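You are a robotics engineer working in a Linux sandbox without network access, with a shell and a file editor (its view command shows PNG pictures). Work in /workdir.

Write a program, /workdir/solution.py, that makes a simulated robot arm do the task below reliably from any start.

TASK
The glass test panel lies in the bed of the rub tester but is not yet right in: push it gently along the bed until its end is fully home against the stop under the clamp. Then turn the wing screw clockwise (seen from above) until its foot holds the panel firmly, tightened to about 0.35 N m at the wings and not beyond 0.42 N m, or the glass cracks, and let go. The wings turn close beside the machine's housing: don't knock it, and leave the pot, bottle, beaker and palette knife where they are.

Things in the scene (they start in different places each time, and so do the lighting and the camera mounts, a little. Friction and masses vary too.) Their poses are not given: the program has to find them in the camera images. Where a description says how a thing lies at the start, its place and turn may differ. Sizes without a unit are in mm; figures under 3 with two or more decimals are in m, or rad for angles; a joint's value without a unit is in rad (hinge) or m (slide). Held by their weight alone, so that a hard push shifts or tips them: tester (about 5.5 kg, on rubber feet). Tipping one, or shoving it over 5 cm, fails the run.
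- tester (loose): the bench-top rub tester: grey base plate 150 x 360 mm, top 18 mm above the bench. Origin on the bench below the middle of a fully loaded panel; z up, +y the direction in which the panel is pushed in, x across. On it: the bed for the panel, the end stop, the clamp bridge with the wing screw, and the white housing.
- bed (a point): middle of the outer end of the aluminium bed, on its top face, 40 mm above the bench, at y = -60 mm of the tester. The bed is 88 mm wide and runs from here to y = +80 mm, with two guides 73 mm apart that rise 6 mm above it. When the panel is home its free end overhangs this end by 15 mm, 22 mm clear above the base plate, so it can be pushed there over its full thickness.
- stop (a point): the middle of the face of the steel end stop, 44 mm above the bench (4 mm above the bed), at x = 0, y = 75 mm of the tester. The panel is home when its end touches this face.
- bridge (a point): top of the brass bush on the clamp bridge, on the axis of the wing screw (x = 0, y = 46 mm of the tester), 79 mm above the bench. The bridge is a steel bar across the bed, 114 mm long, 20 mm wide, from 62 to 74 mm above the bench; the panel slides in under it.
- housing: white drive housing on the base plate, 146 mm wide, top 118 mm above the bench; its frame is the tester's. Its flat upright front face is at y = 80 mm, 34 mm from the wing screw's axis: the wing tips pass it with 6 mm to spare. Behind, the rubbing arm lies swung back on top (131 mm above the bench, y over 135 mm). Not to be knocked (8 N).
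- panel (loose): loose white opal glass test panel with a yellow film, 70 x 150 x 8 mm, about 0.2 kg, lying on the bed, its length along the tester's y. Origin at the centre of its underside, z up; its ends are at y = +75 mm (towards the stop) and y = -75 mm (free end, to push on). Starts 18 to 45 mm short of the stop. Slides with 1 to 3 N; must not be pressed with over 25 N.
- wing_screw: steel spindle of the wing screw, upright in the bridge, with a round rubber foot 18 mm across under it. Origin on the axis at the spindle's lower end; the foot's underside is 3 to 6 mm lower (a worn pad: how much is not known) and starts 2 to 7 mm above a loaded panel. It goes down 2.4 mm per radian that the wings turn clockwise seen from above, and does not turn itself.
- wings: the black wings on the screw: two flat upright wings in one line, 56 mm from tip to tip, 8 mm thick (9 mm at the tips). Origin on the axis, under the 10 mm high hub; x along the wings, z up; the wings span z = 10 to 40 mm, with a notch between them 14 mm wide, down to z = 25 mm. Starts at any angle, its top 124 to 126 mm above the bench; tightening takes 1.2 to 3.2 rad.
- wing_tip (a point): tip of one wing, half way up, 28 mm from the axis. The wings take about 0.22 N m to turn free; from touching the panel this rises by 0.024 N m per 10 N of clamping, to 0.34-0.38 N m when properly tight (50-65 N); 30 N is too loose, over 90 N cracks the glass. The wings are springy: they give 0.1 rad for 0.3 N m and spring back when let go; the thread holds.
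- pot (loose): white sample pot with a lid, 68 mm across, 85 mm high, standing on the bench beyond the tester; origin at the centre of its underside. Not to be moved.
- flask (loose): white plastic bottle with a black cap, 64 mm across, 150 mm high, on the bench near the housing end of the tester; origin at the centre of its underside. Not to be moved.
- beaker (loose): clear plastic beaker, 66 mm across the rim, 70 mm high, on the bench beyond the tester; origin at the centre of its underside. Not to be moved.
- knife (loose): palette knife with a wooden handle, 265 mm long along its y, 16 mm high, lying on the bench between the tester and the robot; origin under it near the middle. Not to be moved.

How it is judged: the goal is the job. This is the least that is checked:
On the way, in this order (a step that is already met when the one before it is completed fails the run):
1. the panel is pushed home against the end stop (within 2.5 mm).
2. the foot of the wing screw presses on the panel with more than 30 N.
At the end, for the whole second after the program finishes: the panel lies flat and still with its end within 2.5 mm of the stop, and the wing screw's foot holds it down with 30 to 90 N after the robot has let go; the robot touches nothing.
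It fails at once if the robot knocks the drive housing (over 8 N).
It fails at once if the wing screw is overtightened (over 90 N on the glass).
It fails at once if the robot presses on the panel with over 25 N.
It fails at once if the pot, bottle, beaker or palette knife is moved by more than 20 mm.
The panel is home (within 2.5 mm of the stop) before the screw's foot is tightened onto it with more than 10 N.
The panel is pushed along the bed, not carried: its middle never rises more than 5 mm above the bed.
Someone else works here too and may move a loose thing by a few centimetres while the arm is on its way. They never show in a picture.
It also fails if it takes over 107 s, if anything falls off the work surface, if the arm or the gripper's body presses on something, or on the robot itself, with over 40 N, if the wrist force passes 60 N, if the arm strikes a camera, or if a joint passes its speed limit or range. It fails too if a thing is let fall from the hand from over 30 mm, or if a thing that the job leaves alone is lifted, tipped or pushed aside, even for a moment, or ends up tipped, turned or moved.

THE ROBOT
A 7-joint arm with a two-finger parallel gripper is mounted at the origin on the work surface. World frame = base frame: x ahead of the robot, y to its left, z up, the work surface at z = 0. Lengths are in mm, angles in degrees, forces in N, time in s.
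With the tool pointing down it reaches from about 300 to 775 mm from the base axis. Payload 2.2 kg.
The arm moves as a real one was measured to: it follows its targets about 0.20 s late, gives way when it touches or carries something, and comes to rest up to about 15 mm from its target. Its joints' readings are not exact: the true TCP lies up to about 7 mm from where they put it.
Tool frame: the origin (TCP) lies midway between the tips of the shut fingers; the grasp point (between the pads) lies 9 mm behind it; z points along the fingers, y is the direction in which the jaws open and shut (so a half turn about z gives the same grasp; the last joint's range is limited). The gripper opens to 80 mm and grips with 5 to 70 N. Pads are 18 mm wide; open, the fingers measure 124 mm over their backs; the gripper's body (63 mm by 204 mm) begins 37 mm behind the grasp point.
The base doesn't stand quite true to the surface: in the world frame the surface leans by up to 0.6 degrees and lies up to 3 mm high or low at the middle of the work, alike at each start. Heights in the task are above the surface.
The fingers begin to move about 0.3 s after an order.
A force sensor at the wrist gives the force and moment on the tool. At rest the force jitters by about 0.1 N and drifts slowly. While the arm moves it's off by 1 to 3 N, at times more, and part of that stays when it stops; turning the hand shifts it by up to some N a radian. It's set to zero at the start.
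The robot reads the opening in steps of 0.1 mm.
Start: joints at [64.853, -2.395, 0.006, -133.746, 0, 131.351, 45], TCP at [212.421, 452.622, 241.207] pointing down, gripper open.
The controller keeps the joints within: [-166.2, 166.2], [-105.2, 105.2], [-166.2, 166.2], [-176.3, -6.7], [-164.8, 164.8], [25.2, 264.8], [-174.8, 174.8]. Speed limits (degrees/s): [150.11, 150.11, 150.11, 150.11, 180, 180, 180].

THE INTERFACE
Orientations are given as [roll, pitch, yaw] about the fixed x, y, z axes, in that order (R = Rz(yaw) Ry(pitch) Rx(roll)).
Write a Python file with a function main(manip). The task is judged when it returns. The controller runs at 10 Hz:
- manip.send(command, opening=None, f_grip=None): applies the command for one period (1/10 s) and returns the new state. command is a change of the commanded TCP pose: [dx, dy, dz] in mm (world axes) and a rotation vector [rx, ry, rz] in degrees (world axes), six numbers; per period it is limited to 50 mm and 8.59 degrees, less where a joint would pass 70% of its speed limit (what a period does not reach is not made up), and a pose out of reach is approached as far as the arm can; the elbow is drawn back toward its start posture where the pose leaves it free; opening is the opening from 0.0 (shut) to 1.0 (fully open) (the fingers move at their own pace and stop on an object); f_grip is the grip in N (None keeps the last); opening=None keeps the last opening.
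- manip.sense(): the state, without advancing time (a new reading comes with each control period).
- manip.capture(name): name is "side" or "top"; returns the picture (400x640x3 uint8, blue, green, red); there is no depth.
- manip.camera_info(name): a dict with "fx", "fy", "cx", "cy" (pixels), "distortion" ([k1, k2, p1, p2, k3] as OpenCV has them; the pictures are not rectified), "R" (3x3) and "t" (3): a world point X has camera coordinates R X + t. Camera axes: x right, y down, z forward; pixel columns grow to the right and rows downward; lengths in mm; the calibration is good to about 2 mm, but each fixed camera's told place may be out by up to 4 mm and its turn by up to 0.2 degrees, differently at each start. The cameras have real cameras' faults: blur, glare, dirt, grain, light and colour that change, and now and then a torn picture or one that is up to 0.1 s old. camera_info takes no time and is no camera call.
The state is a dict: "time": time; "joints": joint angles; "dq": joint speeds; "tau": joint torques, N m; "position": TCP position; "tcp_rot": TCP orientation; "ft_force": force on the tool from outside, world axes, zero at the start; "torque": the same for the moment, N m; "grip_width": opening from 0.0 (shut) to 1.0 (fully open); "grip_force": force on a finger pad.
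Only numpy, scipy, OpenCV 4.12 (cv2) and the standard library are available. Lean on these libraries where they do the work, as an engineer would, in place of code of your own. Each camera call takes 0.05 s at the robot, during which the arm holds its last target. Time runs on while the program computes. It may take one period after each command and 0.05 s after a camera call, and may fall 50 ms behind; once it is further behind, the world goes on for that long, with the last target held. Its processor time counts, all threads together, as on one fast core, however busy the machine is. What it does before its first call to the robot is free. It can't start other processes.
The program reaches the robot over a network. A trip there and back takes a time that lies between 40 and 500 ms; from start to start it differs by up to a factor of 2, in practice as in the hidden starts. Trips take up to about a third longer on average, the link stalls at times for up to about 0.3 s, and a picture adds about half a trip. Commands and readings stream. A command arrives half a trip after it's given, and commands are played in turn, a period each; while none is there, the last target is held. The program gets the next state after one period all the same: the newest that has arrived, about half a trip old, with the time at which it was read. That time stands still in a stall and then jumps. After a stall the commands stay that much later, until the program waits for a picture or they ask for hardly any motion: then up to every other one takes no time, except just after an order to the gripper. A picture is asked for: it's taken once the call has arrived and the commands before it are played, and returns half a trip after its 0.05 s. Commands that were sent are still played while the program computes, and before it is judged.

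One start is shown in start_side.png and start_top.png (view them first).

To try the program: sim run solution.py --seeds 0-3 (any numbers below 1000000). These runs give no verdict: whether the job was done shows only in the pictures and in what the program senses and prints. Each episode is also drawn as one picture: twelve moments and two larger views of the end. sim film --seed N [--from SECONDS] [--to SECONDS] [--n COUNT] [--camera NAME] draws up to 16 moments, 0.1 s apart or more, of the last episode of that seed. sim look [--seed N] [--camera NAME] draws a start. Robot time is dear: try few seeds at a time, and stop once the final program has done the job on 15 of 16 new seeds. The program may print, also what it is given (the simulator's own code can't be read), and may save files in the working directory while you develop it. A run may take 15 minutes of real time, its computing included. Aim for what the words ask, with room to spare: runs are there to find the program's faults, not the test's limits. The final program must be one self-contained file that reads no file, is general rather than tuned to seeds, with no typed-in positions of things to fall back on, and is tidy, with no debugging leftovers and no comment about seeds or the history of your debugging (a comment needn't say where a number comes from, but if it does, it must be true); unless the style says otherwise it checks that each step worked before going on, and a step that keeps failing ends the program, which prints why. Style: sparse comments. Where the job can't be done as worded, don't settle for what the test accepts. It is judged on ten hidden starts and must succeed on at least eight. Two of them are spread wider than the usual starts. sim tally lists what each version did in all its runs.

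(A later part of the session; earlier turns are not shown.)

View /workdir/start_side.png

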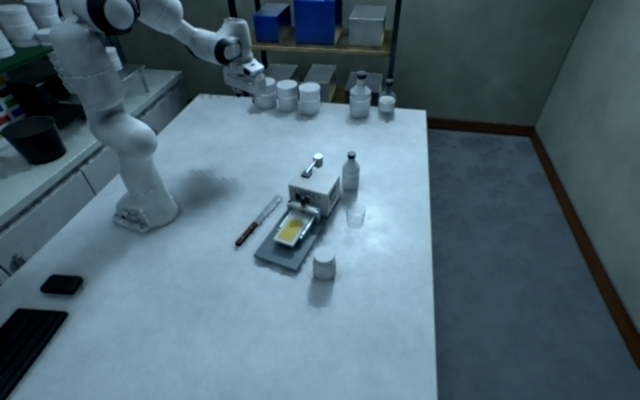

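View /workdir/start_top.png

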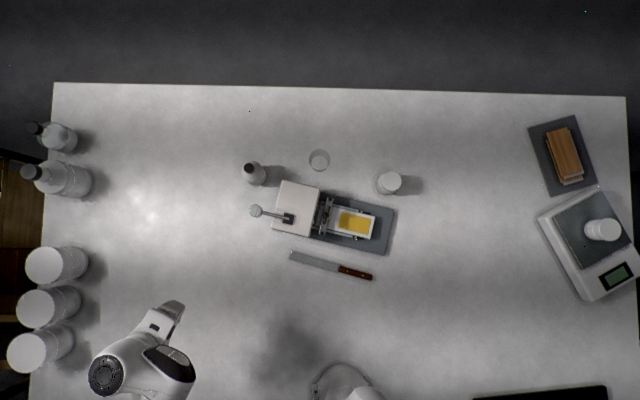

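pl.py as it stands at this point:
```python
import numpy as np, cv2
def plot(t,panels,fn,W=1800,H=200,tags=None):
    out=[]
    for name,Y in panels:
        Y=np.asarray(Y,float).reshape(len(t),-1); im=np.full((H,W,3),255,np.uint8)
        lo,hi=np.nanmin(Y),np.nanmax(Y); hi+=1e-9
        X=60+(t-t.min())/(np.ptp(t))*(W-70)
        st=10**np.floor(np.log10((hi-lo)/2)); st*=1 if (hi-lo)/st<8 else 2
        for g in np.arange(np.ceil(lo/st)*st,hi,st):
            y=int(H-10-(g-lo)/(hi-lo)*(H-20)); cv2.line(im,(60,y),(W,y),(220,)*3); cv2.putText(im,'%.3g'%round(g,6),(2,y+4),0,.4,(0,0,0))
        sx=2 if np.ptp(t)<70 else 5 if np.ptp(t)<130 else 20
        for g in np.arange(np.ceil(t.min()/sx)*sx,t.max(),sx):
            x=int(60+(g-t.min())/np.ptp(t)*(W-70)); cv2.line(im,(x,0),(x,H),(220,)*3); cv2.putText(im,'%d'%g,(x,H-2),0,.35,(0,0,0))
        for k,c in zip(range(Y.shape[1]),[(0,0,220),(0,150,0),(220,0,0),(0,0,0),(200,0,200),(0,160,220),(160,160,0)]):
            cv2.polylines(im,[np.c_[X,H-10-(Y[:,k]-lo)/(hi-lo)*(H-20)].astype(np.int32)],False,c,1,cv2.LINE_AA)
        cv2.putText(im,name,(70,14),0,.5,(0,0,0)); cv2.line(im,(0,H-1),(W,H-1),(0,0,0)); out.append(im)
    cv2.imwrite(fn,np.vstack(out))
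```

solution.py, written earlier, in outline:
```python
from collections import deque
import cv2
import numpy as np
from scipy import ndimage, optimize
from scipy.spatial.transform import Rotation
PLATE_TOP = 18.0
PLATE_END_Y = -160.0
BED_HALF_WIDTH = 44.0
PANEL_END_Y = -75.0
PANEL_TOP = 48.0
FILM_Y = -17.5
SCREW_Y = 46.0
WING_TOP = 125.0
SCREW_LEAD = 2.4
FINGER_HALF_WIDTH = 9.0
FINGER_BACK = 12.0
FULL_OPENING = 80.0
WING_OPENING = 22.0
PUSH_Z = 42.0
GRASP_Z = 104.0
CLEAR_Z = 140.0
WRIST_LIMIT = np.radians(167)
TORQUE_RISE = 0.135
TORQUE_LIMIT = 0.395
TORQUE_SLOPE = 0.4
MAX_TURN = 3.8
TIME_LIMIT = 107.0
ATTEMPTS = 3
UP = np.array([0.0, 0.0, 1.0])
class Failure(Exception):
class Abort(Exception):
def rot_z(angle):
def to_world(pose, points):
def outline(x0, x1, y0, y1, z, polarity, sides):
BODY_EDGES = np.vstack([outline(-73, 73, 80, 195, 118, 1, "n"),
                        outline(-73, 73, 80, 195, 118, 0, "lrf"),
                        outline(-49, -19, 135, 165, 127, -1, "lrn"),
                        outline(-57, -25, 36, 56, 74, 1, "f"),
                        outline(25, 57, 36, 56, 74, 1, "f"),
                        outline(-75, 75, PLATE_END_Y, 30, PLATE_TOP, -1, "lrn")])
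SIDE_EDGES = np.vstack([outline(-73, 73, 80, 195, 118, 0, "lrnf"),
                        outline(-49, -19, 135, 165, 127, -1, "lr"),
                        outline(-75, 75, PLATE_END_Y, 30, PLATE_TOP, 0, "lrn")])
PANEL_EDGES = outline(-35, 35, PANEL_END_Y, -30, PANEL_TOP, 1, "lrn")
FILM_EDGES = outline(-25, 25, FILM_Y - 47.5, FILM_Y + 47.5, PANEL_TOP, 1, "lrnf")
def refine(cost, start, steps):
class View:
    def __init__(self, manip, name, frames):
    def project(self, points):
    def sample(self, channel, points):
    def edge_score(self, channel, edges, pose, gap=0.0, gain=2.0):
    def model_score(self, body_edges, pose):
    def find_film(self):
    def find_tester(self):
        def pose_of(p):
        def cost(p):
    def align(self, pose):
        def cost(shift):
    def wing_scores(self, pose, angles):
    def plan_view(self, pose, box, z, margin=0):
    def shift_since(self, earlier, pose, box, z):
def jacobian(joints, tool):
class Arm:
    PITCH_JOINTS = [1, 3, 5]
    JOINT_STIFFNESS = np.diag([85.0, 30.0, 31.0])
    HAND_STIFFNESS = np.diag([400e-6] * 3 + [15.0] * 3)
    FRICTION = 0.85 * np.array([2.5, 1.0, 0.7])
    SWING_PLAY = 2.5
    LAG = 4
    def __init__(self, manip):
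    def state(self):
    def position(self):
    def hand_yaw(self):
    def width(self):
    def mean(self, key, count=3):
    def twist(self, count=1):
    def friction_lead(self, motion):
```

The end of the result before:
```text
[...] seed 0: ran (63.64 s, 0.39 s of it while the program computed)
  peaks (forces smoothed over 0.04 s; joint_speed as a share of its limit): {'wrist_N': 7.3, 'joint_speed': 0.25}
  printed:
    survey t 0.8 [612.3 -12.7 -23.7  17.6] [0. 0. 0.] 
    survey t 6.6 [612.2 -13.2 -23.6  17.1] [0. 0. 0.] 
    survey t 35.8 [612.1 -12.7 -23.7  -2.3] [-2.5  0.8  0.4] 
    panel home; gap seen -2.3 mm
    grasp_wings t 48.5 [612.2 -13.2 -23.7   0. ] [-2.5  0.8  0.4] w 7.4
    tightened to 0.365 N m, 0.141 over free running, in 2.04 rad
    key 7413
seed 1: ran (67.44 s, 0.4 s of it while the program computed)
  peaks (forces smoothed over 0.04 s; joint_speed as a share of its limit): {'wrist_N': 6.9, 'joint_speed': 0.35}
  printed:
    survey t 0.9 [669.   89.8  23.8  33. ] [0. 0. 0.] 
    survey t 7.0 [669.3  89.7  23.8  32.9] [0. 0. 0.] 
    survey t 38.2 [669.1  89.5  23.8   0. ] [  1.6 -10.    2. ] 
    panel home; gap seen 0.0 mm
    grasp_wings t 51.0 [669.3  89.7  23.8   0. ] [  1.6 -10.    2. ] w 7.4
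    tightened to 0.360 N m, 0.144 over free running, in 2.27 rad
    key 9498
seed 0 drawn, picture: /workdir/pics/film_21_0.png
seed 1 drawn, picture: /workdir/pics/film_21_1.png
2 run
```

```bash
cd /workdir; cat > an.py <<'E'
from pl import *; from solution import *; import pickle,sys
def show(key,fn,t0=0,t1=200):
    D=pickle.load(open('d/r_%s.pkl'%key,'rb'));L=[l for l in D['log'] if t0<l['time']<t1];p=D['pose'];R=rot_z(p[2])
    g=lambda k:np.array([l[k] for l in L]);t=g('time')
    P=(g('position')-[p[0],p[1],0])@R-D['off']
    plot(t,[('pos',P.clip(-160,160)),('pos-ref',((g('position')-np.roll(g('ref'),4,0))@R).clip(-8,8)),('trim',g('trim')@R),('near screw',(P-[0,46,104]).clip(-10,10)),('F',g('ft_force')@R),('twist',g('tw')),('tilt',np.c_[g('tcp_rot')[:,0]%360-180,g('tcp_rot')[:,1]]),('w,q7/10',np.c_[g('grip_width')*80,g('joints')[:,6]/10].clip(-20,25))],fn)
if __name__=='__main__': show(sys.argv[1],sys.argv[2],*map(float,sys.argv[3:]))
E
python3 an.py 7413 a.png; python3 an.py 9498 b.png
```

View /workdir/a.png

View /workdir/b.png

View /workdir/pics/film_21_1.png

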